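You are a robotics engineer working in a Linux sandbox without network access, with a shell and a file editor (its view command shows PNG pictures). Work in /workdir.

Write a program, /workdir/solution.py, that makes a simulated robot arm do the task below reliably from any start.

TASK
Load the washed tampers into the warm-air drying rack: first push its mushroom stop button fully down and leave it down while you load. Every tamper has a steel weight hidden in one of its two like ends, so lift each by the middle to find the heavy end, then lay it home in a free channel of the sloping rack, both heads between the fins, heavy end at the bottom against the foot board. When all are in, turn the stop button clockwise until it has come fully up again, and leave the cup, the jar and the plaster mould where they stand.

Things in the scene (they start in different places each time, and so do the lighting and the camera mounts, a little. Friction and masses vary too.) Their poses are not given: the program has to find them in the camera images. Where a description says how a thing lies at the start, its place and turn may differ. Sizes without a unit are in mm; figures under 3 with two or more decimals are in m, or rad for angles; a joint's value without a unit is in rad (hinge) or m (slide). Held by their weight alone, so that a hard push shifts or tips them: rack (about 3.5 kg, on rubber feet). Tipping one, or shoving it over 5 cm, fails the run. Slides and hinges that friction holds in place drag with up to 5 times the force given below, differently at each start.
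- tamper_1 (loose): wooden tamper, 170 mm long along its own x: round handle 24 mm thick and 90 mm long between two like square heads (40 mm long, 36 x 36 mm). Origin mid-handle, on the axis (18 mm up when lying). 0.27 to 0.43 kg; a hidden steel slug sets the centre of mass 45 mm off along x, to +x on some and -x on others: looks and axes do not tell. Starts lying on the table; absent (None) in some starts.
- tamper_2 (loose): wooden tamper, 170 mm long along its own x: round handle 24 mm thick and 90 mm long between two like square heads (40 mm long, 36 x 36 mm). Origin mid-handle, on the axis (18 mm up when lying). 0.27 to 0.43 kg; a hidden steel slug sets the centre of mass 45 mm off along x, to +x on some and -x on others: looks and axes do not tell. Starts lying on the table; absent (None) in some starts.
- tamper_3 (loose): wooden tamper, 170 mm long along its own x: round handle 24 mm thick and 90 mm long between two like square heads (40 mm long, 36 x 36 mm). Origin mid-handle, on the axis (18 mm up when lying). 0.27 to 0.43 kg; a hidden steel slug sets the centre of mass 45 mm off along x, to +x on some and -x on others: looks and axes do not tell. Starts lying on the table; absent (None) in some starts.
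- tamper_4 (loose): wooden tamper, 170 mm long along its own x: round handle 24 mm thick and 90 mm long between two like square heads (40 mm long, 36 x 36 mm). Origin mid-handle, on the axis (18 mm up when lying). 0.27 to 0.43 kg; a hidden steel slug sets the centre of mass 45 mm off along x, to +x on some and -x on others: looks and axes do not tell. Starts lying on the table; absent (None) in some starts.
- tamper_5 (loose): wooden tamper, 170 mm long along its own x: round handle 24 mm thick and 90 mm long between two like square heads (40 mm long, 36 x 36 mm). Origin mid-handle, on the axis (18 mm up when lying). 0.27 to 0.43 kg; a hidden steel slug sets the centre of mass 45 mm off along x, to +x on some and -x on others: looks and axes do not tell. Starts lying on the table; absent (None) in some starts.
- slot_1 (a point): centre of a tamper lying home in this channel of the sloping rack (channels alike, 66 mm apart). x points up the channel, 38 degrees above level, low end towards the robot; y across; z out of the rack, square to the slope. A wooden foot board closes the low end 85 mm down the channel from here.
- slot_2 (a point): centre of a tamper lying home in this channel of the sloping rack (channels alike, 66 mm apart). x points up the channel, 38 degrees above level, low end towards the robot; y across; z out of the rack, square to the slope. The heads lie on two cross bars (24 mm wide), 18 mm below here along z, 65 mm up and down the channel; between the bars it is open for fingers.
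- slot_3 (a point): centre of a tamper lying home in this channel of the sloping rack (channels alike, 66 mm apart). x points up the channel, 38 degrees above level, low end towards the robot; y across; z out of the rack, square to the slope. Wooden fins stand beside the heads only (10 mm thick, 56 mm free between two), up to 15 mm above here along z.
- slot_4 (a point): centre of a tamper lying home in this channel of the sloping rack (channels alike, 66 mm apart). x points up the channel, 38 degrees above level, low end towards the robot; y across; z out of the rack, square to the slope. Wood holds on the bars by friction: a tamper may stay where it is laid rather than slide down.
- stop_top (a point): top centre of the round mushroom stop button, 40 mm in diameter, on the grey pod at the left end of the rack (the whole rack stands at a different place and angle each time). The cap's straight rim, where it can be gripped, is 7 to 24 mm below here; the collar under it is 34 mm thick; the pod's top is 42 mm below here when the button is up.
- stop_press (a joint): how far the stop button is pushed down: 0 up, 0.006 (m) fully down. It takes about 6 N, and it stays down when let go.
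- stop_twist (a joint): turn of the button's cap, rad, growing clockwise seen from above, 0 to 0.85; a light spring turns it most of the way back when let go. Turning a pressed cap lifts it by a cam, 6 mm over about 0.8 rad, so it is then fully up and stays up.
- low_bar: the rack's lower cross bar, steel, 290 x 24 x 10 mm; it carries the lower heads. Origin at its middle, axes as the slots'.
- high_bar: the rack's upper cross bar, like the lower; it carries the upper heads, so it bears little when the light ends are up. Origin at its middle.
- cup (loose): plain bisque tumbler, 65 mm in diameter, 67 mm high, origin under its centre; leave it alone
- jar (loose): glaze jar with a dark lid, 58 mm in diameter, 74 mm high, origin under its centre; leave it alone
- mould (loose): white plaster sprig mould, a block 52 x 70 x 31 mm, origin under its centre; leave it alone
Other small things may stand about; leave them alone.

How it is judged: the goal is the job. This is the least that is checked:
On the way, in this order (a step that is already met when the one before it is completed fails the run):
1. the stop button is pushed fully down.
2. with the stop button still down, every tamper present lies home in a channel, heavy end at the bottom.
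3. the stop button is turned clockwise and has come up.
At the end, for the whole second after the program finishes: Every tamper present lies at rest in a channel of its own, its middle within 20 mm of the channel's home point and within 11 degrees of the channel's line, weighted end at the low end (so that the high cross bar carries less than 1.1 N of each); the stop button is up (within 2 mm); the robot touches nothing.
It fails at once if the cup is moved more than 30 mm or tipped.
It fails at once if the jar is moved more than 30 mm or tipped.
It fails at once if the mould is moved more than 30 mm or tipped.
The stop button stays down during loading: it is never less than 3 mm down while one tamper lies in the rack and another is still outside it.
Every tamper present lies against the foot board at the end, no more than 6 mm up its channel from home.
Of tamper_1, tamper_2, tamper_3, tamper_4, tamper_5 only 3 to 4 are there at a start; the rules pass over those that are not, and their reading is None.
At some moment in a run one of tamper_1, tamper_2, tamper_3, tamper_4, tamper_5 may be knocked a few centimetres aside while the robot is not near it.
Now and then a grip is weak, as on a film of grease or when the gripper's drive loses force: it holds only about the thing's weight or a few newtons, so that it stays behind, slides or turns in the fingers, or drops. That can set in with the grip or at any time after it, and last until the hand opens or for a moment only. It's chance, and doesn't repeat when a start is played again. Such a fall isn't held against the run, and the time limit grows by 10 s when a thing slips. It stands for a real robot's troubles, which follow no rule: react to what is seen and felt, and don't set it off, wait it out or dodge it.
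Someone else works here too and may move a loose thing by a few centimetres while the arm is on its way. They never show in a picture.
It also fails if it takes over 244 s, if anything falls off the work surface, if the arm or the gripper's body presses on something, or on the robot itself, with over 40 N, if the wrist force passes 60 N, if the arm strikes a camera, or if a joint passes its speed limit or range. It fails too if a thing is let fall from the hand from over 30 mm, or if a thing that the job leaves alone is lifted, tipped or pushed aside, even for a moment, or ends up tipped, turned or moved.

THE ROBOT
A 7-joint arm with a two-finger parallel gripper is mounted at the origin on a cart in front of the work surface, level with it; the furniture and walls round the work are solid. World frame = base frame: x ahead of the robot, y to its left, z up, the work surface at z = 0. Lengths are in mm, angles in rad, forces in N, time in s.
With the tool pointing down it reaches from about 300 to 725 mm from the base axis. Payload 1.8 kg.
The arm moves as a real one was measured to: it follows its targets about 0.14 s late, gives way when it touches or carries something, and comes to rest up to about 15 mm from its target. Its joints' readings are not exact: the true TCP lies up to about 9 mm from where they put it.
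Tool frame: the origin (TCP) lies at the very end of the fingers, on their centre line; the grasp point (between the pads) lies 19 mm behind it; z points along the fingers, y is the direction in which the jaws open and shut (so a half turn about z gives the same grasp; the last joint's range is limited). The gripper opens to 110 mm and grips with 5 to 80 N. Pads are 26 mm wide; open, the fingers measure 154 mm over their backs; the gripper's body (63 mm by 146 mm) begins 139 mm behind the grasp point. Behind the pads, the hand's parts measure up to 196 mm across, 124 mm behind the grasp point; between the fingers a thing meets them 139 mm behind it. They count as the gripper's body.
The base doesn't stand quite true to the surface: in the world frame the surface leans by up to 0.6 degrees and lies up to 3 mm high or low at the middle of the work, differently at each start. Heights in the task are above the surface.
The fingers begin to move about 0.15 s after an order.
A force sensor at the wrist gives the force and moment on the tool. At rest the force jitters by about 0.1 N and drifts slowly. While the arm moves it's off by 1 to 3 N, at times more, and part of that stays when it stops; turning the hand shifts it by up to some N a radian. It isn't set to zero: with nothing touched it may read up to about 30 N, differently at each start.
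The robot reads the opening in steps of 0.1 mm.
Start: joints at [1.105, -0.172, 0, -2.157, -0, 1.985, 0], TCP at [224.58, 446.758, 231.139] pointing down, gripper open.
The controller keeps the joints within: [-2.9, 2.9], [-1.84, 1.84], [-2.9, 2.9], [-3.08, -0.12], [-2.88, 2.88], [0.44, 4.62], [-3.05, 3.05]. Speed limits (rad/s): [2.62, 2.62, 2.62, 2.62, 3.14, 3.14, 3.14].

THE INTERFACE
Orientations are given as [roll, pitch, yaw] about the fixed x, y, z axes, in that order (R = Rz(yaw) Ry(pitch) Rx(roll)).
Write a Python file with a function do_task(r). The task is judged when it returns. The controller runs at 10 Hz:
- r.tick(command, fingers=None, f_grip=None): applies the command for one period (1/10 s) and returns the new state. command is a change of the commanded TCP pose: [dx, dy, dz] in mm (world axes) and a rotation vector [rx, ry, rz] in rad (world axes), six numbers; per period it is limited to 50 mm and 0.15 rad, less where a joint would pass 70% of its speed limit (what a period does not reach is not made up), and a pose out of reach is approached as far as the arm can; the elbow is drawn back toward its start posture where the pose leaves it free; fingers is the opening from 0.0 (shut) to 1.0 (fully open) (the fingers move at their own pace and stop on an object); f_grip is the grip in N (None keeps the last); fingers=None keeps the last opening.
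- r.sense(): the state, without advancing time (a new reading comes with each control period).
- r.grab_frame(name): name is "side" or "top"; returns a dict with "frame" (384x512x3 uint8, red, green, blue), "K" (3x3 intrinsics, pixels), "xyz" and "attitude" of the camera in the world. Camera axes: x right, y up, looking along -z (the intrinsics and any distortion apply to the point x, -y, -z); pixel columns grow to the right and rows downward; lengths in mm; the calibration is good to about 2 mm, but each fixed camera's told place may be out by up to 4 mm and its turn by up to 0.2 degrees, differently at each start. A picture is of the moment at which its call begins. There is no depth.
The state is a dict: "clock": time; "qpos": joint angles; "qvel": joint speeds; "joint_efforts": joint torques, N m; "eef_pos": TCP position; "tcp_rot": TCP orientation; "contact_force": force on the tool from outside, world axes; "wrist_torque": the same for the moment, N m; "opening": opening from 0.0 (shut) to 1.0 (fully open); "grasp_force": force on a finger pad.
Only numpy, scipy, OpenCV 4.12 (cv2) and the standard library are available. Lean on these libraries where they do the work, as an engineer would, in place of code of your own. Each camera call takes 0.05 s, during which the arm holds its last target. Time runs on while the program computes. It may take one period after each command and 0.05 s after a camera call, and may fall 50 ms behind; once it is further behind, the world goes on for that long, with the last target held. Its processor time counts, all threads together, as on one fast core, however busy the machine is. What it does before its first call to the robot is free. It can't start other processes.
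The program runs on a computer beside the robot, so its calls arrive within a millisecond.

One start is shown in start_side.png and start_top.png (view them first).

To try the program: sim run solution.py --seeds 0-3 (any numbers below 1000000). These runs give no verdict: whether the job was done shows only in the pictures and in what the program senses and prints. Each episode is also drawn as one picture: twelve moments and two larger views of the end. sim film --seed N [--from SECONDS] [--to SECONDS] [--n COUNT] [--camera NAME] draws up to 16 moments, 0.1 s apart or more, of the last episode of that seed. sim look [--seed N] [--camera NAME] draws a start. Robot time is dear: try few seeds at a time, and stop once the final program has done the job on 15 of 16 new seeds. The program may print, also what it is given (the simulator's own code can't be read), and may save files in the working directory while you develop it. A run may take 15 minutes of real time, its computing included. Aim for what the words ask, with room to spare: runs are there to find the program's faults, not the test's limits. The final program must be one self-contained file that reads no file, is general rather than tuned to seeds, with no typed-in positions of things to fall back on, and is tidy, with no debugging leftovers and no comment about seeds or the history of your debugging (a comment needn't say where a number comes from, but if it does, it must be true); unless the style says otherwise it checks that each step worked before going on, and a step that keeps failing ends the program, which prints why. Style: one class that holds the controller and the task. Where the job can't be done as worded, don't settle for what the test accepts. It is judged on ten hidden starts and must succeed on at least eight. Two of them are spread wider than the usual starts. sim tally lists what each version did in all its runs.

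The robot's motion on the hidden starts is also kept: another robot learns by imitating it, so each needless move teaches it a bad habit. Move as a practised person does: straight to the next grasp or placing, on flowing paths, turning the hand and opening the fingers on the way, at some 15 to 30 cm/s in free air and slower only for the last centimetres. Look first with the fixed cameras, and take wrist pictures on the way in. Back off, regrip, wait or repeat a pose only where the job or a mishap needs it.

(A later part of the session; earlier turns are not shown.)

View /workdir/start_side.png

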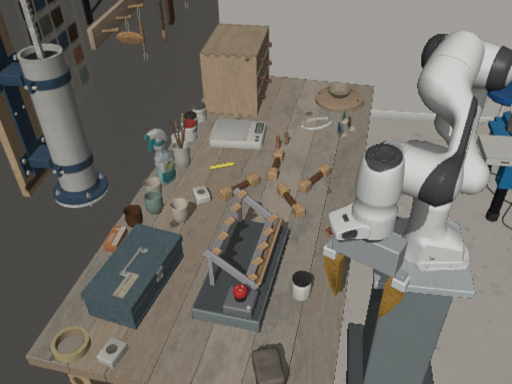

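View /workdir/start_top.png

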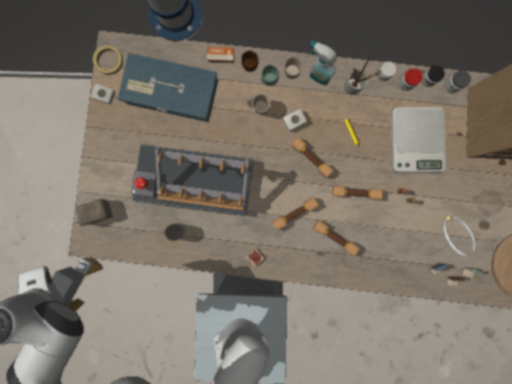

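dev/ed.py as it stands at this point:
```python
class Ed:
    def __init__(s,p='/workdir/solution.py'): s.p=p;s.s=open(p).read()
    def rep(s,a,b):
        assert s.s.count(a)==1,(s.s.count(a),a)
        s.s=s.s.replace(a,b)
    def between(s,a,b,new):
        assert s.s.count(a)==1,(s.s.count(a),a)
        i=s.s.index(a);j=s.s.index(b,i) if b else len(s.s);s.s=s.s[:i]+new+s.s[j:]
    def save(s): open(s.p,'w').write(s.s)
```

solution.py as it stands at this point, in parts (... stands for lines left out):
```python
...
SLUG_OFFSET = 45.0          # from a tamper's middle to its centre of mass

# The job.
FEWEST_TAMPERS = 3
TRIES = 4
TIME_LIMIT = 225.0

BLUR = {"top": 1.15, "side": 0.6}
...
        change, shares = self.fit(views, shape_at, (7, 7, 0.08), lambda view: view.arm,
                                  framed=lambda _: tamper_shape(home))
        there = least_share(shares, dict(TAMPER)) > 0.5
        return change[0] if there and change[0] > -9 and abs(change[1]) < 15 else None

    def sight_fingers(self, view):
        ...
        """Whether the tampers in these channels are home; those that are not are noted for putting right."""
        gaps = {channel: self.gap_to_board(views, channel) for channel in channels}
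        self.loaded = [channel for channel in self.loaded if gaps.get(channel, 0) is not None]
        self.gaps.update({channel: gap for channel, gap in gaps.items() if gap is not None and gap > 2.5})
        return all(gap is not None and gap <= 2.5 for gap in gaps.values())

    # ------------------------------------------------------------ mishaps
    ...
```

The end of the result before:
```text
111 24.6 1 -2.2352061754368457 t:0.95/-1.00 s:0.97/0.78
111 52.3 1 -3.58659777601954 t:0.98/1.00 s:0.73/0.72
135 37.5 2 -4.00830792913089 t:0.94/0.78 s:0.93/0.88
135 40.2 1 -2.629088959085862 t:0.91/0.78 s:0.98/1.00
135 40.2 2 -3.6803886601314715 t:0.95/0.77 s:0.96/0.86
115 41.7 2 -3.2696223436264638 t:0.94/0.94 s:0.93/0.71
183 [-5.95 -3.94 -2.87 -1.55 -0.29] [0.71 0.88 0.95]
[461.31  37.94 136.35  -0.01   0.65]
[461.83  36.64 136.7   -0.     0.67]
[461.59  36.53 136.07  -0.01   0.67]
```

```bash
cd /workdir/dev; python3 - <<'E'
from ed import Ed
e=Ed()
e.rep("change[0] > -9 and","change[0] > -11 and")
e.rep("gap is not None and gap > 2.5}","gap is not None and gap > GREATEST_GAP}")
e.rep("gap <= 2.5 for","gap <= GREATEST_GAP for")
e.rep("FEWEST_TAMPERS = 3\n","FEWEST_TAMPERS = 3\nGREATEST_GAP = 1.5          # a tamper seen further than this up its channel is slid down again\n")
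e.save()
E
sed -n '1,72p;340,356p;505,570p;640,925p' ../solution.py
```

```bash
cd /workdir; sed -n '925,1500p' solution.py
```

```text
"""Load the tampers into the drying rack, heavy end down, with the stop button held down.

Lengths are in mm, angles in rad, forces in N.  A hand pose is (x, y, z, swing_x, swing_y, yaw):
the tool points down, is turned by yaw (not wrapped, so it also says which way round the last
joint goes) and is then swung about a level axis.  A tamper's spot is (x, y, z, yaw, incline).
A hold gives a gripped tamper's centre and axes in the tool frame, x towards its light end.
Places are kept in the frame the cameras see; the error of the arm's own readings is estimated
from sightings of the fingers.
"""
from itertools import chain, product
from types import SimpleNamespace

import cv2
import numpy as np
from scipy.interpolate import BSpline
from scipy.optimize import approx_fprime, least_squares
from scipy.spatial import cKDTree
from scipy.spatial.transform import Rotation

cv2.setNumThreads(1)

UP = np.array([0.0, 0.0, 1.0])
TOOL_DOWN = np.diag([1.0, -1.0, -1.0])

# Arm: modified Denavit-Hartenberg rows (a, d, sine of the twist), and its motion.
LINKS = [(0, 333, 0), (0, 0, -1), (0, 316, 1), (82.5, 0, 1), (-82.5, 384, -1), (0, 0, 1), (88, 0, 1)]
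TOOL_LENGTH = 348.3
WRIST_REACH = (200.0, 712.0)    # least and greatest distance from shoulder to wrist
FULL_OPENING = 110.0
PERIOD = 0.1
CAMERA_TIME = 0.05
LAGS = (0.14, 0.13, 0.16, 0.14, 0.14, 0.14)
JOINT_SPEED = 1.5
WRIST_RANGE = 2.7           # how far a grasp may turn the last joint
SPEED = 270.0
TURN_SPEED = 1.3
ACCELERATION = 520.0
CREEP = 35.0
SAG = 10.0                  # what the arm gives on taking up a tamper
SENSOR_ARM = 330.0          # from the wrist sensor to the fingertips
HAND_MOMENT = 2320.0        # N mm that the hand's own weight adds per rad of tilt
HAND_INERTIA = 0.275        # N mm per mm/s^2 of sideways acceleration

# Rack: origin on the table under the middle of the four slots, x level along them, y to the left.
SLOPE = np.radians(38)
SLOT_HEIGHT = 134.0
CHANNELS = (99.0, 33.0, -33.0, -99.0)
BUTTON = np.array([-35.7, 200.0, 124.3])
BUTTON_TRAVEL = 6.0
TWIST = 1.0                 # a little past the cap's end stop
HOVER = (42.0, 66.0)        # up the channel and out of the rack, where the held tamper is looked at

# Gripping.
GRIP_FORCE = 70.0
GRIP_DEPTH = 16.0           # from the fingertips back to the handle's axis
AXIS_HEIGHT = 18.0
RELEASE_OPENING = 45.0
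TAMPER_WEIGHT = 3.4
SLUG_OFFSET = 45.0          # from a tamper's middle to its centre of mass

# The job.
FEWEST_TAMPERS = 3
GREATEST_GAP = 1.5          # a tamper seen further than this up its channel is slid down again
TRIES = 4
TIME_LIMIT = 225.0

BLUR = {"top": 1.15, "side": 0.6}
SUBPIXELS = 4
CELL = 4.0
MATERIALS = ("base", "steel", "wood", "pod", "cap", "head", "handle", "finger", "body")


        # The scene, as the pictures show it.
        self.rack = self.rack_shape = self.homes = self.slot_axes = self.rack_yaw = self.button = None
        self.axis_level = AXIS_HEIGHT
        self.count = 0
        self.button_down = False
        self.loaded = []
        self.gaps = {}
        self.unsure = False
        self.lying = []
        self.first_places = []
        self.missed = []
        self.clutter = np.zeros((0, 3))
        # The grip in progress.
        self.empty_force = np.zeros(3)
        self.empty_moments = []
        self.snug_opening = 0.0

                               hand=self.hand(self.since_reading), opening=self.opening())
        self.since_reading += CAMERA_TIME
        origins, _ = joint_frames(self.state["qpos"])
        joints = [*origins[[0, 2, 3, 4, 6]], view.hand[:3] - 250 * attitude(view.hand)[:, 2]]
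        ball = rings(((60, -70), (92, 0), (60, 70)))
        view.links = silhouette(view, [("arm", np.vstack([ball + a, ball + b])) for a, b in zip(joints, joints[1:])])
        view.arm = view.links | silhouette(view, held_at(hand_shape(view.opening), view.hand), 4)
        return view

    def remember(self, view):
        """Renew the camera's backdrop where the arm is not in the way."""
        self.backdrop[view.name] = np.where(view.arm[..., None], self.backdrop.get(view.name, view.image), view.image)
        self.cameras[view.name] = view
        return view

    def look_round(self):
        return [self.remember(self.look(name)) for name in ("top", "side")]

    def look_on_the_way(self, moves, within):
        """Finish a move, taking both pictures once it is within a distance of its end.

        Returns them, and by how much the rack turned out to be shifted."""
        views, moved = [], 0.0
        for left in chain(moves, (0, 0)):
            if left < within and not views:
                views.append(self.look("top"))
                moved = self.follow_rack(views[0])
            elif len(views) == 1:
                views.append(self.look("side"))
        return views, moved

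    def learn_colours(self, view, shape, materials, hidden):
        for material, region in regions(view, shape, ~hidden).items():
            if material in materials:
                self.palette[view.name][material] = np.median(view.image[region], axis=0).tolist()

    def fit(self, views, shape_at, spread, hidden=None, framed=None, on_backdrop=False):
        """Parameters, starting from zero, for which the drawn shape best matches the pictures.

        shape_at(view, parameters) gives the shape; spread says how far each parameter may plausibly
        go; hidden(view) masks pixels; framed(shape) picks the solids round which to compare.
        Also returns, for each view, the share of each material's pixels that show its colour."""
        panes = []
        for view in views:
            shape = shape_at(view, np.zeros(len(spread)))
            window, cut = window_round(view, framed(shape) if framed else shape, 6)
            usable = np.zeros(view.arm.shape, bool)
            usable[cut] = ~hidden(view)[cut] if hidden else True
            usable &= silhouette(view, shape, 5)
            around = usable & ~silhouette(view, shape, 2)
            if usable.sum() < 100:
                continue
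            if on_backdrop:
                behind = cv2.GaussianBlur(self.backdrop[view.name][cut], (0, 0), 0.6)
            else:
                plain = np.median(view.image[around], axis=0) if around.any() else self.palette[view.name]["base"]
                behind = np.broadcast_to(np.float32(plain), view.image[cut].shape)
            panes.append(SimpleNamespace(view=view, window=window, cut=cut, usable=usable, behind=behind,
                                         compared=np.flatnonzero(usable[cut]), palette=self.palette[view.name],
                                         seen=tints(cv2.GaussianBlur(view.image[cut], (0, 0), 0.6))))

        def residuals(values):
            rows = [0.7 * values / spread]
            for pane in panes:
                colours = {material: (*colour, 255) for material, colour in pane.palette.items()}
                drawn = draw(pane.view, shape_at(pane.view, values), colours, pane.window, SUBPIXELS)
    def follow_rack(self, top):
        """Follow the rack in a top picture, since it may be shifted at any time; returns by how much it was."""
        def distance(one, other):
            return np.linalg.norm((one - other) * (1, 1, 120))

        if top.arm[silhouette(top, self.rack_shape)].mean() > 0.5:
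            return 0.0
        rack, match = self.fit_rack(top, self.rack)
        if distance(rack, self.rack) < 3 and match > 0.6:
            return 0.0
        results = []
        for shift in ((0, 0), (22, 22), (-22, 22), (22, -22), (-22, -22)):
            rack = self.rack + (*shift, 0) if results else rack
            for _ in range(3):
                before, (rack, match) = rack, self.fit_rack(top, rack)
                if distance(rack, before) < 2:
                    break
            results.append((match, *rack))
            if match > (0.8 if distance(rack, self.rack) > 8 else 0.6):
                break
        match, *rack = max(results)
        moved = distance(np.array(rack), self.rack)
        if match < 0.68 or moved < 3:
            return 0.0
        old_shape = self.rack_and_load()
        self.set_rack(np.array(rack))
        for name, view in self.cameras.items():
            pixels = [project(view, np.vstack([corners for part, corners in shape if part == "wood"]))
                      for shape in (old_shape, self.rack_shape)]
            warp, _ = cv2.estimateAffine2D(*np.float32(pixels))
            region = silhouette(view, old_shape + self.rack_and_load(), 4)
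            self.backdrop[name][region] = cv2.warpAffine(self.backdrop[name], warp, (512, 384))[region]
        return moved

    def home_spot(self, channel):
        return np.r_[self.homes[channel], self.rack_yaw, SLOPE]

    def over_rack(self, place, margin=0):
        x, y, _ = np.moveaxis((place[..., :3] - np.mean(self.homes, axis=0)) @ turn(UP * self.rack_yaw), -1, 0)
        return (abs(x) < 100 + margin) & (abs(y - 45) < 200 + margin)

    def cap_height(self, view):
        """Height of the middle of the red cap in a side picture, above the button's nominal top."""
        window, cut = window_round(view, self.rack_shape[-1:], 6)
        redness = tints(cv2.resize(view.image[cut], None, fx=SUBPIXELS, fy=SUBPIXELS))[..., 1]
        outline = cv2.convexHull(cv2.findNonZero(np.uint8(redness > 0.58 * np.percentile(redness, 90))))
        moments = cv2.moments(outline)
        row = window[0, 1] + (moments["m01"] / moments["m00"] + 0.5) / SUBPIXELS - 0.5
        rows = project(view, np.array([self.button, self.button + UP]))[:, 1]
        return (row - rows[0]) / (rows[1] - rows[0])

    def spot_tampers(self, view, least_cue=1.0):
        """Rough spots of the tampers on the table, clearest first: a brown bar between two yellowish heads."""
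        places, tint = plan_view(view, view.image, self.axis_level + 4)
        inside = (np.hypot(places[..., 0], places[..., 1]) < 830) & (sample(view, view.arm, places) < 0.5)
        table = table_tint(places, tint)
        cells = np.argwhere(inside & (tint[..., 1] > table[1] + 1.5))
        yaws = np.arange(36) * np.pi / 36

        def around(points):
            offsets = np.array([complex(*point) for point in points])[:, None] * np.exp(1j * yaws) / CELL
            rows = np.clip(cells[:, 0, None] + np.round(offsets.real).astype(int)[:, None], 0, tint.shape[0] - 1)
            columns = np.clip(cells[:, 1, None] + np.round(offsets.imag).astype(int)[:, None], 0, tint.shape[1] - 1)
            return tint[rows, columns]

        handle = around([(-18, 0), (0, 0), (18, 0)])
        heads = around(product((-74, -60, 60, 74), (-6, 6)))
        beside = np.maximum(np.median(around(product((-14, 0, 14), (-34, 34))), axis=0), table)
        cues = np.array([(handle[..., 1].min(0) - beside[..., 1]) / 1.2,
                         (heads[..., 2].min(0) - handle[..., 2].min(0)) / 0.5,
                         ((heads - beside) @ (1.2, -0.8, 0)).min(0) + 0.3])
        centred = heads[..., 0].mean(0) + 2 * (heads[..., 2].mean(0) - handle[..., 2].mean(0))
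        score = np.where(cues.min(0) > least_cue, centred + np.minimum(cues.min(0), 3), 0)
        found = []
        for k in np.argsort(-score.max(1))[:np.count_nonzero(score.max(1))]:
            spot = np.r_[places[tuple(cells[k])][:2], self.axis_level, yaws[score[k].argmax()], 0]
            if not any(overlap(spot, other) for other in found):
                found.append(spot)
        return [spot for spot in found if not self.over_rack(spot)]

    def neighbours(self, spot):
        return [solid for other in self.lying if apart(spot, other) > 35 for solid in tamper_shape(other)]

    def out_of_sight(self, view, others=()):
        """Pixels in which the arm, the rack or other tampers may hide the table."""
        return view.arm | silhouette(view, [*self.rack_and_load(), *others], 1)

    def refine_tamper(self, views, spot, free=(0, 1, 3)):
        """Exact spot of a tamper on the table, and whether the pictures bear it out."""
        basis, others = np.eye(5)[list(free)], self.neighbours(spot)
        change, shares = self.fit(views, lambda view, change: far_first(view, tamper_shape(spot + change @ basis)),
                                  basis @ (10, 10, 7, 0.15, 0.15), lambda view: self.out_of_sight(view, others))
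        return spot + change @ basis, least_share(shares, dict(TAMPER)) > 0.5

    def share_in_sight(self, view, spot):
        outline = silhouette(view, tamper_shape(spot))
        return 1 - np.sum(outline & self.out_of_sight(view)) / max(outline.sum(), 1)

    def find_tampers(self, views):
        """Count and place the tampers at the start, and learn their colours and the table's height."""
        def learn():
            shape = [solid for spot in self.lying for solid in tamper_shape(spot)]
            for view in views:
                self.learn_colours(view, far_first(view, shape), dict(TAMPER), self.out_of_sight(view))

        candidates = self.spot_tampers(views[0], 0.6)
        self.lying = candidates[:FEWEST_TAMPERS]
        if self.lying:
            learn()
        fits = [self.refine_tamper(views, spot, (0, 1, 2, 3)) for spot in candidates]
        self.lying = []
        for spot, there in fits:
            if there and not any(overlap(spot, other) for other in self.lying):
                self.lying.append(spot)
        if not 0 < len(self.lying) <= len(CHANNELS):
            raise RuntimeError(f"{len(self.lying)} tampers are to be seen")
        self.count = max(len(self.lying), FEWEST_TAMPERS)
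        learn()
        weights = [self.share_in_sight(views[1], spot) ** 2 + 0.01 for spot in self.lying]
        self.axis_level = np.average([spot[2] for spot in self.lying], weights=weights)
        for spot in self.lying:
            spot[2] = self.axis_level
        self.first_places = [spot[:3] * (1, 1, 0) for spot in self.lying]

    def survey(self, top):
        """Bring the list of tampers on the table up to date, and note what else stands about."""
        seen = self.spot_tampers(top)
        known, self.lying = self.lying, []
        for spot in known:
            match = min(seen, key=lambda other: apart(spot, other), default=None)
            if match is None or apart(spot, match) > 50:
                if self.share_in_sight(top, spot) < 0.3 or self.refine_tamper([top], spot)[1]:
                    self.lying.append(spot)
            elif apart(spot, match) < 11 and abs(wrap(spot[3] - match[3], np.pi)) < 0.17:
                self.lying.append(spot)
        new = [spot for spot in seen if not any(overlap(spot, other) for other in self.lying)]
        fits = [self.refine_tamper([top], spot) for spot in new]
        self.lying += [spot for spot, there in fits if there]
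        places, tint = plan_view(top, self.backdrop["top"], 25)
        table = table_tint(places, tint)
        strange = (tint[..., 0] < min(0.62 * table[0], table[0] - 1.1)) | (tint[..., 2] > table[2] + 0.8)
        self.clutter = places[::2, ::2][strange[::2, ::2]]

    def gap_to_board(self, views, channel):
        """How far up a channel from home the pictures show its tamper; None if they show that none lies there."""
        home = self.home_spot(channel)
        others = [solid for other in self.loaded if other != channel for solid in tamper_shape(self.home_spot(other))]
        fittings = [solid for solid in self.rack_shape if solid[0] != "wood"]
        fins = [solid for solid in self.rack_shape if solid[0] == "wood"]

        def shape_at(view, change):
            tamper = tamper_shape(home + np.r_[self.slot_axes[:, :2] @ change[:2], change[2], 0])
            return fittings + far_first(view, fins + tamper + others)

        change, shares = self.fit(views, shape_at, (7, 7, 0.08), lambda view: view.arm,
                                  framed=lambda _: tamper_shape(home))
        there = least_share(shares, dict(TAMPER)) > 0.5
        return change[0] if there and change[0] > -11 and abs(change[1]) < 15 else None

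    def sight_fingers(self, view):
        """Correct the hand's place, across the line of sight, from one picture of the fingers."""
        ray = view.hand[:3] - view.position
        across = np.linalg.svd(ray[None])[2][1:]
        shape = far_first(view, held_at(hand_shape(view.opening), view.hand))
        tips = [("finger", box((-14, 14), (-view.opening / 2 - 20, view.opening / 2 + 20), (-50, 0)))]
        tips = held_at(tips, view.hand)
        self.learn_colours(view, shape, ("finger", "body"), view.links)
        change, shares = self.fit([view], lambda _, change: placed(shape, np.eye(3), change @ across), (10, 10),
                                  framed=lambda _: tips, on_backdrop=True)
        if shares.get(view.name, {}).get("finger", 0) > 0.75 and np.linalg.norm(change) < 22:
            self.correct_hand(across, change, 1.2)

    def sight_load(self, views, hold):
        """How the tamper sits in the fingers, or None if it is not seen there; corrects the hand's place."""
        def hold_at(guess, change):
            return SimpleNamespace(axes=turn([0, change[5], 0]) @ guess.axes,
                                   centre=guess.centre + (change[3], 0, change[4]))

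        def held_shape(view, held, shift=0):
            shape = hand_shape(view.opening + 3) + placed(TAMPER, held.axes, held.centre)
            return far_first(view, held_at(shape, shifted(view.hand, shift)))

        for view in views:
            self.learn_colours(view, held_shape(view, hold), ("finger", "body"), view.links)
        # If it is not where it was, it has most likely swung and slid towards its heavy end.
        for swing, slide in ((0, 0), (0.3, 8), (0.6, 8), (0.6, 25), (0.9, 15), (0, 25), (0, -25)):
            axes = hold.axes @ turn([0, -swing, 0])
            guess = SimpleNamespace(axes=axes, centre=hold.centre - slide * axes[:, 0])
            change, shares = self.fit(views, lambda view, change: held_shape(view, hold_at(guess, change), change[:3]),
                                      (7, 7, 7, 10, 10, 0.15), lambda view: view.links, on_backdrop=True,
                                      framed=lambda shape: [solid for solid in shape if solid[0] == "head"])
            as_expected = swing == slide == 0 and np.linalg.norm(change[3:] * (1, 1, 100)) < 15
            match = least_share(shares, ["head"]) + 0.15 if as_expected else least_share(shares, dict(TAMPER))
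            if "head" in shares.get("side", {}) and match > 0.75:
                self.correct_hand(np.eye(3), change[:3], 0.7)
                return hold_at(guess, change)
        return None

    def locate_stray(self, views):
        """Spot of a tamper that lies or stands anyhow, in the rack or out of it, or None."""
        known = [solid for spot in self.lying for solid in tamper_shape(spot)]
        known += [solid for solid in self.rack_and_load() if solid[0] in ("wood", "head", "handle")]
        centres = box(np.arange(280, 760, 8), np.arange(-560, 560, 8), np.arange(16, 210, 8))
        maps = []
        for view in views:
            seen, hidden = tints(view.image), view.arm | silhouette(view, known, 1)
            offs = [off_colour(seen, self.palette[view.name], part) for part in ("handle", "head")]
            maps.append([np.where(hidden, 0.4, np.exp(-(off / 1.5) ** 2)) for off in offs])
        likely = sum(sample(view, np.maximum(handle, 0.3 * head), centres.reshape(-1, 25, 3)).ravel()
                     for view, (handle, head) in zip(views, maps))
        centres = centres[np.argsort(-likely)[:600]]
        angles = [(yaw, incline) for incline in np.arange(0, 1.6, 0.17)
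                  for yaw in np.arange(0, 2 * np.pi, 0.17 / max(np.cos(incline), 0.1))]
        directions = np.array([spot_axes((0, 0, 0, *pair))[:, 0] for pair in angles])
        score = 0
        for view, (handle, head) in zip(views, maps):
            for distance in (-76, -55, -28, -12, 12, 28, 55, 76):
                score += sample(view, handle if abs(distance) < 40 else head, centres[:, None] + distance * directions)
        low_ends = centres[:, None] - 85 * directions
        score[low_ends[..., 2] < 40 * self.over_rack(low_ends, -10) - 8] = 0
        k, j = np.unravel_index(np.argmax(score), score.shape)
        spot = np.r_[centres[k], angles[j]]
        scene = self.rack_and_load()

        def shape_at(view, change):
            return scene[:1] + far_first(view, scene[1:] + tamper_shape(spot + change))

        for _ in range(2):
            change, shares = self.fit(views, shape_at, (10, 10, 10, 0.15, 0.15), lambda view: view.arm,
                                      framed=lambda _: tamper_shape(spot))
            spot = spot + change
        unexplained = np.mean(np.maximum(*maps[0])[silhouette(views[0], tamper_shape(spot))] > 0.5)
        return spot if unexplained > 0.2 and least_share(shares, ["head"]) > 0.6 else None

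    # ------------------------------------------------------------ the stop button

    def approach_button(self, height, yaw, **orders):
        """Travel to a height above the button, checking the places of rack and fingers on the way.

        Returns the pictures."""
        for attempt in range(TRIES):
            goal = np.r_[self.button + height * UP, 0, 0, yaw]
            route = [shifted(goal, 25 * UP), goal] if attempt else self.route(goal, least_rise=10, least_drop=80)
            views, moved = self.look_on_the_way(self.travel(route, 2.5 * CREEP, **orders), 75)
            self.sight_fingers(views[1])
            if moved + self.follow_rack(self.look("top")) < 5:
                break
        return views

    def rise_from_button(self, end_speed=0.0):
        """Leave the button upwards; returns pictures from there."""
        return self.look_on_the_way(self.travel([shifted(self.target, 95 * UP)], end_speed), 1 + 0.25 * end_speed)[0]

    def press_button(self):
        """Push the button down with the shut fingers, and check by touch and sight that it went."""
        up_height = None
        for _ in range(TRIES):
            views = self.approach_button(30, azimuth(self.button), opening=0, grip=40)
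            up_height = self.cap_height(views[1]) if up_height is None else up_height
            top = np.r_[self.button, self.target[3:]]
            self.move([shifted(top, 9 * UP)], end_speed=CREEP, speed=2.5 * CREEP)
            rest = self.resting_force()
            while self.target[2] > top[2] - 25:
                self.step(shifted(self.target, -UP * CREEP * PERIOD))
                if self.state["contact_force"][2] - rest[2] > (4 if self.hand()[2] < top[2] + 8 else 8):
                    break
            felt = abs(self.hand()[2] - top[2]) < 12 and self.push_home(rest)
            self.ease_off()
            if up_height - self.cap_height(self.rise_from_button(5 * CREEP * felt)[1]) > (2.5 if felt else 5):
                return
        raise RuntimeError("the stop button would not go down")

    def push_home(self, rest):
        """Press until the button has gone its travel and stands against a rising force."""
        start, trace = self.hand()[2], []
        for _ in range(30):
            self.step(shifted(self.target, -6 * UP), yielding=[UP])
            force = self.state["contact_force"][2] - rest[2]
            depth = start - self.hand()[2] - 0.05 * force
            trace.append((depth, force))
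            if depth > BUTTON_TRAVEL + 6:
                return False
            stalled = any(depth - before < 0.4 and force - earlier > 4 for before, earlier in trace[-4:])
            if (stalled and depth > BUTTON_TRAVEL - 2.5) or force > 40:
                if depth < BUTTON_TRAVEL - 3.5:
                    return False
```

```text
                    return False
                self.correct_hand(UP, self.button[2] - BUTTON_TRAVEL - (start - depth), 1.5)
                return True
        return False

    def release_button(self):
        """Turn the button up; returns whether all the tampers are still home, without turning it if not."""
        down_height = None
        for _ in range(TRIES):
            yaws = [yaw for yaw in self.rack_yaw + TWIST / 2 + np.pi / 2 * np.arange(-2, 3)
                    if -WRIST_RANGE < azimuth(self.button) - yaw < WRIST_RANGE - TWIST]
            yaw = min(yaws, key=lambda yaw: abs(yaw - self.target[5]))
            views = self.approach_button(22, yaw, opening=66)
            down_height = self.cap_height(views[1]) if down_height is None else down_height
            at_stop = False
            if self.lower(np.r_[self.button - (BUTTON_TRAVEL + 22) * UP, 0, 0, yaw]):
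                if not self.check_load(views, self.loaded):
                    self.rise_from_button()
                    return False
                self.close(30)
                at_stop = self.opening() > 30 and self.twist()
                self.wait(3, opening=66)
            views = self.rise_from_button()
            if self.cap_height(views[1]) - down_height > (2.5 if at_stop else 5):
                self.button_down = False
                return self.check_load(views, self.loaded)
        raise RuntimeError("the stop button would not come up")

    def twist(self):
        """Turn the gripped cap clockwise, rising with it; whether its end stop was felt.

        The cam gives a little under the button's friction, so the turn ends with a light pull."""
        self.ease_off()
        start, last_yaw = self.hand(), self.target[5] - TWIST
        torque, force = self.state["wrist_torque"][2], self.resting_force()[2]
        at_stop = False
        for period in range(1, 20):
            turned, risen = start[5] - self.hand()[5], self.hand()[2] - start[2]
            at_stop = at_stop or (turned > 0.8 and self.state["wrist_torque"][2] - torque > 0.4)
            drawn = risen > BUTTON_TRAVEL + 0.5 or force - self.state["contact_force"][2] > 9
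            if at_stop and drawn:
                break
            spin = 0 if at_stop else min(0.03 * period, 0.1, self.target[5] - last_yaw)
            rise = 0 if drawn else 7 * spin if turned < 0.45 else 4
            self.step(self.target + (0, 0, rise, 0, 0, -spin), yielding=[UP])
        self.ease_off()
        return at_stop

    # ------------------------------------------------------------ picking up

    def lower(self, goal):
        """Bring the open fingers down round a thing; False if they land on something early."""
        _, jaws, inward = attitude(goal).T
        self.empty_force, self.empty_moments = self.resting_force(), [self.wrist_reading()]
        for _ in chain(self.travel([shifted(goal, -9 * inward)], CREEP, 2.5 * CREEP, jaws),
                       self.travel([goal], 0, CREEP, jaws)):
            left = (goal - self.hand())[:3] @ inward
            if (self.empty_force - self.state["contact_force"]) @ inward > (7 if left > 8 else 4):
                self.ease_off()
                return left < 8
            self.empty_moments.append(self.wrist_reading())
        return True

    def close(self, grip):
        self.wait(1, opening=0, grip=grip)
        for _ in range(6):
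            self.wait(1, yielding=np.eye(3))
            if self.state["grasp_force"] > 0.8 * grip:
                break
        self.snug_opening = self.opening()

    def wrist_reading(self):
        """Time, moment at the wrist, the tool's axis and the speed of the hand's bulk."""
        motion, axis = self.jacobian() @ self.state["qvel"], attitude(self.hand())[:, 2]
        speed = motion[:3] - 200 * np.cross(motion[3:], axis)
        return self.state["clock"], 1000 * self.state["wrist_torque"], axis, speed

    def holding(self):
        return 8 < self.opening() < RELEASE_OPENING - 4 and self.state["grasp_force"] > 0.5

    def slipping(self):
        return abs(self.opening() - self.snug_opening) > 0.8 or self.state["grasp_force"] < 0.6 * GRIP_FORCE

    def half_turned_yaw(self, channel):
        """The half turn from the rack's yaw, made the way round that the last joint has room for."""
        return self.rack_yaw + (np.pi if azimuth(self.homes[channel]) > self.rack_yaw - 0.05 else -np.pi)

    def choose_grasp(self, spot, channel, leans=(0.0,), slides=(0, 10, -10)):
        """Pose and opening for a tamper that keep the hand clear of its neighbours.

        A lean tips the hand about the jaws' axis, its back towards the end that the spot's x points at."""
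        tree = cKDTree(np.vstack([scatter(self.rack_and_load() + self.neighbours(spot), 12), self.clutter]))
        axes = spot_axes(spot)
        ends = np.array([self.rack_yaw, self.half_turned_yaw(channel)])
        yaws = [yaw for yaw in wrap(spot[3]) + np.pi * np.arange(-2, 3) if abs(azimuth(spot) - yaw) < WRIST_RANGE]
        yaw = min(yaws, key=lambda yaw: abs(yaw - self.target[5]) + 2 * np.abs(yaw - ends).mean())
        upright = axes @ turn(UP * (yaw - spot[3])) @ TOOL_DOWN
        best = None
        for lean, roll, slide, narrowing in product(leans, (0, 0.08, -0.08, 0.16, -0.16), slides, (0, 8)):
            penalty = 35 * abs(roll) + 10 * abs(lean - leans[0]) + 0.2 * abs(slide - slides[0]) + 0.5 * narrowing
            if best and best.worth >= 14 - penalty:
                continue
            thickness = 24 if abs(slide) < 45 else 36
            opening = thickness + 28 - narrowing
            rotation = turn(axes[:, 1] * lean) @ turn(axes[:, 0] * roll) @ upright
            depth = GRIP_DEPTH - abs(roll) * opening / 2 - 9 * min(abs(lean), 0.6)
            pose = make_pose(spot[:3] + slide * axes[:, 0] + depth * rotation[:, 2], rotation, yaw)
            room = self.clearance(tree, scatter(hand_shape(opening), 22), [pose, shifted(pose, -25 * rotation[:, 2])])
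            worth = min(room, 14) - penalty - 100 * (not in_reach(pose))
            if best is None or worth > best.worth:
                best = SimpleNamespace(pose=pose, opening=opening, thickness=thickness, worth=worth,
                                       entry=shifted(pose, -45 * rotation[:, 2]))
        return best

    def reach_for(self, spot, channel):
        """Travel to just above a tamper, watching it on the way; its spot and grasp, or None if it is lost.

        A tamper that was missed on the way before, and then found in the same place, is taken to be there."""
        # A slight lean is the right way round half of the time; a greater one would spoil the weighing.
        lean = self.lean_for(channel) if self.lean_for(channel) < 0.3 else 0.0
        for attempt in range(TRIES):
            grasp = self.choose_grasp(spot, channel, (lean,))
            route = self.route(grasp.entry, least_rise=0, least_drop=20) if attempt else self.route(grasp.entry)
            checks = [150, 30]
            for left in self.travel(route, 2.5 * CREEP, opening=grasp.opening):
                if not checks or left > checks[0]:
                    continue
                checks = [distance for distance in checks if distance < left]
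                screened = np.mean(silhouette(self.cameras["side"], self.rack_and_load())[
                    silhouette(self.cameras["side"], tamper_shape(spot))]) > 0.2
                view = self.look("top" if screened and checks else "side")
                if not checks:
                    self.sight_fingers(view)
                seen = self.follow_tamper(view, spot)
                if seen is None:
                    if all(apart(spot, other) > 8 for other in self.missed):
                        self.missed.append(spot)
                        return None
                    seen = spot
                change = seen - spot
                if np.linalg.norm(change * (1, 1, 0, 65, 0)) > 11:
                    self.lying = [seen] + [other for other in self.lying if apart(spot, other) > 35]
                    spot = seen
                    break
                if not checks:
                    grasp.pose = grasp.pose + np.r_[change[:3], 0, 0, change[3]]
                    spot = seen
            else:
                return spot, grasp
        return None

    def follow_tamper(self, view, spot):
        """Where a picture shows the tamper that was at a spot; None if it is gone."""
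        seen, there = self.refine_tamper([view], spot)
        if there and apart(seen, spot) > 11:
            seen, there = self.refine_tamper([view], seen)
        in_sight = self.share_in_sight(view, seen)
        if there and (in_sight > 0.6 or (in_sight > 0.3 and apart(seen, spot) > 14)):
            return seen
        if in_sight < (0.6 if there else 0.4):
            return spot
        rest = [known for known in self.lying if apart(spot, known) > 35]
        for other in sorted(self.spot_tampers(view), key=lambda other: apart(spot, other)):
            if apart(spot, other) < 100 and not any(overlap(other, known) for known in rest):
                seen, there = self.refine_tamper([view], other)
                if there:
                    return seen
        return None

    def way_out(self, spot):
        """The shift that frees a gripped tamper for lifting: from under the rack's bars, or off a thing beside it."""
        points = scatter(tamper_shape(spot), 9)
        if self.over_rack(spot, 70):
            tree = cKDTree(scatter(self.rack_and_load()[1:], 6))
            points = np.vstack([points, scatter(held_at(hand_shape(self.opening()), self.target), 16)])
            shares = np.linspace(0, 1, 9)[1:, None]

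            def rubbing(shift):
                path = np.vstack([shares * shift, shift + shares * 160 * UP])
                gaps = tree.query(points + path[:, None], distance_upper_bound=6)[0]
                return np.count_nonzero(gaps < 6) + 0.3 * np.linalg.norm(shift)

            level = turn(UP * spot[3])[:, 0]
            shifts = [length * way for way in (spot_axes(spot)[:, 0], level, -level) for length in (40, 80, 120)]
            shifts = [shift for shift in shifts if in_reach(shifted(self.target, shift))]
            return min([np.zeros(3), *shifts], key=rubbing)
        if len(self.clutter):
            gaps, nearest = cKDTree(self.clutter[:, :2]).query(points[:, :2])
            if 0 < gaps.min() < 14:
                return (points[gaps.argmin()] - self.clutter[nearest[gaps.argmin()]]) * (1, 1, 0) * 5 / gaps.min()
        return np.zeros(3)

    def lift(self, spot, lever):
        """Lift the gripped tamper and return the hold, with whether its heavy end is known.

        It is put back, and None returned, if it catches on something or slips at once.
        The lever of its weight along the spot's x is felt at the wrist, unless it is given."""
        start, axes = self.hand(), spot_axes(spot)
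        rotation, aside = attitude(start), self.way_out(spot)
        self.ease_off()
        self.preload = self.preload - SAG * UP
        readings = []
        rises = (8, 90) if np.linalg.norm(aside) < 10 else (8, 16, 120)
        for _ in self.travel([shifted(self.target, aside + rise * UP) for rise in rises], 5 * CREEP, 5 * CREEP):
            drag = np.linalg.norm(self.state["contact_force"] - self.empty_force + TAMPER_WEIGHT * UP)
            caught = drag > 11 and np.linalg.norm(self.target[:3] - start[:3]) > 25
            if caught or (self.slipping() and self.hand()[2] < start[2] + 20):
                self.ease_off()
                self.preload = self.preload + SAG * UP
                self.move([start], speed=2 * CREEP)
                return None
            if self.hand()[2] > start[2] + 4:
                readings.append(self.wrist_reading())
        while len(readings) < 5:
            self.step(shifted(self.target, 10 * UP))
            readings.append(self.wrist_reading())
        if lever is None:
            lever = self.heavy_lever(spot, start, readings)
        if lever > 0:
            axes = axes @ turn(UP * np.pi)
        axes = rotation.T @ axes
        squared = turn(-UP * wrap(np.arctan2(axes[1, 0], axes[0, 0]), np.pi)) if abs(axes[2, 0]) < 0.8 else np.eye(3)
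        return SimpleNamespace(axes=squared @ axes, centre=rotation.T @ (spot[:3] - start[:3]) * (1, 0, 1),
                               weighed=0.35 < abs(lever) / SLUG_OFFSET < 1.9)

    def heavy_lever(self, spot, gripped_at, readings):
        """How far the centre of mass lies from a tamper's middle, along the spot's yaw."""
        level = turn(UP * spot[3])
        moment = steady_moment(readings, TAMPER_WEIGHT) - steady_moment(self.empty_moments[-7:], 0)
        return moment @ level[:, 1] / TAMPER_WEIGHT - (spot[:3] - gripped_at[:3]) @ level[:, 0]

    def pick_up(self, spot, grasp, lever=None):
        """Grip and lift a tamper from just above it; the hold, or None if the grip did not take."""
        if not self.lower(grasp.pose):
            return None
        for attempt in range(2):
            self.wait(3 * attempt, opening=grasp.opening)
            self.close(GRIP_FORCE)
            self.look_round()
            if not grasp.thickness - 9 < self.opening() < grasp.thickness + 4:
                break
            hold = None if self.slipping() else self.lift(spot, lever)
            if hold:
                self.lying = [other for other in self.lying if apart(spot, other) > 35]
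                return hold
        self.open_and_rise(grasp.opening)
        return None

    def open_and_rise(self, opening):
        self.wait(3, opening=opening, yielding=np.eye(3))
        self.ease_off()
        self.move([shifted(self.target, -45 * attitude(self.target)[:, 2])], end_speed=3 * CREEP)

    def regrip(self, spot, grasp, hold, channel):
        """Put the tamper back and take it with the hand leaning, so that a near channel is in reach."""
        spot = np.r_[spot[:3], azimuth(attitude(grasp.pose) @ hold.axes[:, 0]), 0]
        self.lower(shifted(grasp.pose, UP))
        self.wait(3, opening=grasp.opening, yielding=np.eye(3))
        self.ease_off()
        grasp = self.choose_grasp(spot, channel, (max(self.lean_for(channel), 0.2),))
        self.move([shifted(self.target, 15 * UP), shifted(grasp.pose, -20 * attitude(grasp.pose)[:, 2])],
                  end_speed=CREEP, opening=grasp.opening)
        return self.pick_up(spot, grasp, -SLUG_OFFSET)

    # ------------------------------------------------------------ laying in the rack

    def laying_pose(self, channel, hold, along=0.0, above=0.0):
        """Pose that holds the tamper a way up its channel and out of the rack."""
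        rotation = self.slot_axes @ hold.axes.T
        position = self.homes[channel] + self.slot_axes @ (along, 0, above) - rotation @ hold.centre
        return make_pose(position, rotation, (self.rack_yaw + self.half_turned_yaw(channel)) / 2)

    def lean_for(self, channel):
        """How far the hand must lean towards a tamper's light end for a channel to be in reach."""
        leans = (0.0, 0.2, 0.35)
        return next((lean for lean in leans if in_reach(self.laying_pose(channel, leaning_hold(lean)))), 0.5)

    def can_lay(self, channel, hold):
        """Whether the fingers would clear the rack with a tamper that has turned in them."""
        pose = self.laying_pose(channel, hold)
        tree = cKDTree(scatter(self.rack_shape, 6))
        return abs(hold.axes[2, 0]) < 0.7 and self.clearance(tree, scatter(hand_shape(RELEASE_OPENING), 8), [pose]) > 3

    def carry(self, channel, hold):
        """Bring the tamper over its channel; the hold as seen there, or None if it cannot be laid."""
        def moves():
            route = self.route(self.laying_pose(channel, hold, *HOVER), placed(TAMPER, hold.axes, hold.centre))
            for left in self.travel(route, 2 * CREEP):
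                if self.slipping():
                    return
                yield left

        views, moved = self.look_on_the_way(moves(), 28)
        if self.slipping():
            return self.line_up(channel, hold)
        seen = self.sight_load(views, hold)
        if seen is None or (moved < 8 and seen.axes[:, 0] @ hold.axes[:, 0] > np.cos(0.15)):
            return seen
        return self.line_up(channel, seen)

    def line_up(self, channel, hold):
        """After a slip or a bump over the rack, see how things stand and line the tamper up again."""
        if not self.over_rack(self.target, -20):
            return None
        if self.holding():
            self.move([shifted(self.target, UP * np.clip(self.homes[channel][2] + 75 - self.target[2], 1, 70))])
        for _ in range(TRIES):
            if not self.holding():
                return None
            self.snug_opening = self.opening()
            hold = self.sight_load(self.look_on_the_way((), 1)[0], hold)
            if hold is None or not self.can_lay(channel, hold):
                return None
            hover = self.laying_pose(channel, hold, *HOVER)
            if np.linalg.norm(pose_change(self.target, hover) * (1, 1, 0.3, 100, 100, 100)) < 15:
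                return hold
            self.move(self.route(hover, placed(TAMPER, hold.axes, hold.centre), 5, 10))
        return None

    def seat(self, channel, hold):
        """Lower the tamper between the fins and home; False if it slips or bumps on the way."""
        rest, self.snug_opening = self.resting_force(), self.opening()
        way_in = [self.laying_pose(channel, hold, *place) for place in ((28, 42), (5, 8))]
        for _ in self.travel(way_in, CREEP, 2.2 * CREEP, self.slot_axes[:, 1]):
            if abs(self.opening() - self.snug_opening) > 0.8 or np.linalg.norm(self.state["contact_force"] - rest) > 8:
                return False
        return self.push_to_board(channel, hold)

    def push_to_board(self, channel, hold):
        """Bring the tamper down to the bars and push it against the foot board; False if it does not get there.

        The arm can be very stiff square to the slope, so that way goes by sight and not by force;
        if the bars are met early, the tamper is eased off them so that it can slide."""
        up_channel, _, out = self.slot_axes.T
        home = self.laying_pose(channel, hold)
        rest, trace, level = self.resting_force(), [], 2.0
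        for _ in range(30):
            force = self.state["contact_force"] - rest
            along, _, above = (self.hand() - home)[:3] @ self.slot_axes
            aim_along, _, aim_above = (self.target - home)[:3] @ self.slot_axes
            trace.append(along)
            early = along > 4 and above < 8 and force @ out > 6
            if early:
                level = above + 1.5
            stalled = len(trace) > 2 and trace[-3] - along < 0.6 and along - aim_along > 7
            stopped = not early and force @ up_channel > (6 if along < 6 else 12)
            on_board = (stalled and along < 3.5) or stopped or along < -6
            on_bars = above < level + 2.5 or force @ out > 5
            if (on_bars and on_board) or np.linalg.norm(force) > (28 if early else 15) or not self.holding():
                break
            push = -3 * (not on_board) * up_channel - np.clip(aim_above - level, -3 * early, 3) * out
            yielding = [direction for direction, near in ((up_channel, along < 2), (out, above < 2.5)) if near]
            self.step(shifted(self.target, push), yielding=yielding)
        return self.holding() and along < 8 and above < 9

    def withdraw(self):
        """Let go in a channel and draw the fingers out; returns pictures taken on the way."""
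        self.ease_off()
        self.wait(2, opening=RELEASE_OPENING)
        for uphill in (0, 8, 16):
            clear = shifted(self.target, -34 * attitude(self.target)[:, 2] + uphill * self.slot_axes[:, 0])
            if in_reach(clear):
                break
        halfway = (self.target + clear) / 2
        moves = self.travel([halfway, shifted(clear, 8 * UP), shifted(clear, 65 * UP)], 4 * CREEP, 4 * CREEP)
        return [self.remember(view) for view in self.look_on_the_way(moves, 32)[0]]

    def check_load(self, views, channels):
        """Whether the tampers in these channels are home; those that are not are noted for putting right."""
        gaps = {channel: self.gap_to_board(views, channel) for channel in channels}
        self.loaded = [channel for channel in self.loaded if gaps.get(channel, 0) is not None]
        self.gaps.update({channel: gap for channel, gap in gaps.items() if gap is not None and gap > GREATEST_GAP})
        return all(gap is not None and gap <= GREATEST_GAP for gap in gaps.values())

    # ------------------------------------------------------------ mishaps

    def nudge_home(self, channel, gap):
        """Grip a tamper that lies too far up its channel and slide it down."""
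        hold = leaning_hold(self.lean_for(channel))
        grip = self.laying_pose(channel, hold, gap)
        self.move(self.route(shifted(grip, -45 * attitude(grip)[:, 2])), end_speed=CREEP, opening=RELEASE_OPENING)
        if self.lower(grip):
            self.close(GRIP_FORCE)
            self.push_to_board(channel, hold)
        self.check_load(self.withdraw(), [channel])

    def free_place(self, hanging_way, pose):
        """A pose moved to a free place near where the tampers first lay; hanging_way is that of the lower end."""
        taken = scatter(self.rack_shape + [solid for spot in self.lying for solid in tamper_shape(spot)], 12)
        tree = cKDTree(np.vstack([taken, self.clutter])[:, :2])
        offsets = box(range(-60, 61, 20), range(-100, 101, 20), [0])
        places = np.vstack([place + offsets for place in self.first_places])
        lengthwise = np.linspace(-100, 130, 9)[:, None, None] * hanging_way[:2]
        room = np.minimum(tree.query(places[:, :2] + lengthwise)[0].min(0),
                          cKDTree(scatter(self.rack_shape, 20)[:, :2]).query(places[:, :2])[0] - 50)
        side = self.cameras["side"]
        screened = sample(side, silhouette(side, self.rack_shape, 8), places[:, None])[:, 0]
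        worth = np.minimum(room, 75) - 15 * screened - 0.05 * np.linalg.norm(places[:, :2] - self.target[:2], axis=1)
        worth -= np.maximum(380 - np.linalg.norm(places, axis=1), 0)
        poses = [shifted(pose, place) for place in places[np.argsort(-worth)]]
        return next(filter(in_reach, poses), poses[0])

    def set_down(self, hold):
        """Lay a tamper that may hang askew on the table, swinging it flat about its lower end.

        One that hangs steeply is tipped first.  Returns whether it is still in the hand on arriving."""
        yaw = self.target[5]
        low_end = hold.axes[:, 0] if hold.axes[2, 0] > 0.15 else -hold.axes[:, 0]
        hanging_way = np.copysign(1, low_end[0]) * turn(UP * yaw)[:, 0]
        length = 85 + max((hold.centre + GRIP_DEPTH * UP) @ low_end, 0)
        tip = np.clip(np.arcsin(np.clip(low_end[2], -1, 1)) - 1.0, 0, 0.6)
        swing = tip * np.cross(hanging_way, UP)
        flat = self.free_place(hanging_way, np.r_[0, 0, self.axis_level - GRIP_DEPTH + 12 * tip, swing[:2], yaw])
        arc = [shifted(flat, length * ((1 - np.cos(angle)) * hanging_way + np.sin(angle) * UP))
               for angle in np.linspace(np.arcsin(min(low_end[2] + 0.85, 1)), 0, 6)]
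        hanging = [("head", box((-70, 70), (-18, 18), (0, length + 15)))]
        for _ in self.travel(self.route(shifted(arc[0], 35 * UP), hanging), 2 * CREEP):
            if not self.holding():
                return False
        rest, grip = self.resting_force(), None
        for _ in self.travel(arc, speed=2 * CREEP):
            push = self.state["contact_force"][2] - rest[2]
            if push > 15 or not self.holding():
                break
            if push > 2.5 and grip is None:
                grip = 8
                self.wait(1, grip=grip)
        self.open_and_rise(52)
        self.lying.append(np.r_[flat[:2] + (length - 85) * hanging_way[:2], self.axis_level, yaw, 0])
        return True

    def take_stock(self):
        """After a mishap, look until every tamper is accounted for; returns one that is not flat on the table."""
        over_table = self.homes[-1] + turn(UP * self.rack_yaw) @ (-40, -260, 0)
        viewpoints = [np.r_[place[:2], 250, 0, 0, self.target[5] / 2] for place in (self.homes[1], over_table)]
        if self.over_rack(self.target, 40):
            viewpoints.reverse()
        for viewpoint in viewpoints * 2:
            self.move(self.route(viewpoint, least_drop=0), opening=52)
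            views = self.look_round()
            self.follow_rack(views[0])
            self.survey(views[0])
            if len(self.lying) + len(self.loaded) >= self.count:
                return None
            stray = self.locate_stray(views)
            if stray is not None:
                return stray
        raise RuntimeError("a tamper is nowhere to be seen")

    # ------------------------------------------------------------ the job

    def free_channels(self):
        """Channels fill from the far side, so that no tamper is carried over another."""
        return [channel for channel in range(len(CHANNELS)) if channel not in self.loaded]

    def fetch(self, channel):
        """Pick up the nearest tamper on the table so that it can go into a channel; the hold or None."""
        reached = self.reach_for(min(self.lying, key=lambda spot: apart(spot, self.target)), channel)
        hold = None if reached is None else self.pick_up(*reached)
        if hold and hold.weighed and not self.slipping() and not in_reach(self.laying_pose(channel, hold)):
            return self.regrip(*reached, hold, channel)
        return hold

    def fetch_stray(self, spot, channel):
        """Take a fallen tamper out of the rack, by its handle or, if it stands steeply, by its upper head."""
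        if spot[4] < 0:
            spot = spot * (1, 1, 1, 1, -1) + (0, 0, 0, np.pi, 0)
        if spot[4] < 1.0:
            grasp = self.choose_grasp(spot, channel, np.linspace(0, spot[4], 4), (0, 10, -10, 20, -20))
        else:
            grasp = self.choose_grasp(spot, channel, (spot[4], spot[4] - 0.3), (65,))
        if grasp.worth < -20:
            raise RuntimeError("a fallen tamper is out of reach")
        self.move(self.route(grasp.entry), end_speed=CREEP, opening=grasp.opening)
        return self.pick_up(spot, grasp, lever=0)

    def lay(self, channel, hold):
        """Take a lifted tamper to its channel; whether it is then seen to lie there."""
        seen, seated = None if self.slipping() else self.carry(channel, hold), False
        for _ in range(TRIES):
            seated = seen is not None and self.seat(channel, seen)
            if seated or seen is None:
                break
            self.ease_off()
            seen = self.line_up(channel, seen)
        slipped_in = not self.holding() and apart(self.target, self.homes[channel]) < 45
        if not (seated or slipped_in):
            return False
        views = self.withdraw()
        self.loaded.append(channel)
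        self.check_load(views, [channel])
        self.survey(views[0])
        return channel in self.loaded

    def load_next(self):
        """Load one tamper; False after a mishap, with the hand empty again.

        One that has slipped, or whose heavy end is in doubt, is put down in the open to be taken afresh."""
        stray = self.take_stock() if len(self.lying) + len(self.loaded) < self.count or self.unsure else None
        channel = self.free_channels()[0]
        hold = self.fetch(channel) if stray is None else self.fetch_stray(stray, channel)
        laid = hold is not None and hold.weighed and self.lay(channel, hold)
        self.unsure = not (laid or (hold is not None and self.holding() and self.set_down(hold)))
        return laid

    def run(self):
        views = self.look_round()
        self.find_rack(views)
        self.find_tampers(views)
        self.survey(views[0])
        mishaps = 0
        while mishaps <= 2 * TRIES and self.state["clock"] < TIME_LIMIT:
            if not self.button_down:
                self.press_button()
                self.button_down = True
            elif self.gaps:
                self.nudge_home(*self.gaps.popitem())
                mishaps += 1
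            elif len(self.loaded) < self.count:
                mishaps += not self.load_next()
            elif self.release_button():
                print(f"Done: {self.count} tampers are home and the stop button is up")
                return
        raise RuntimeError("a tamper would not go home in the rack")


def do_task(r):
    try:
        RackLoader(r).run()
    except RuntimeError as trouble:
        print("Stopped:", trouble)
```

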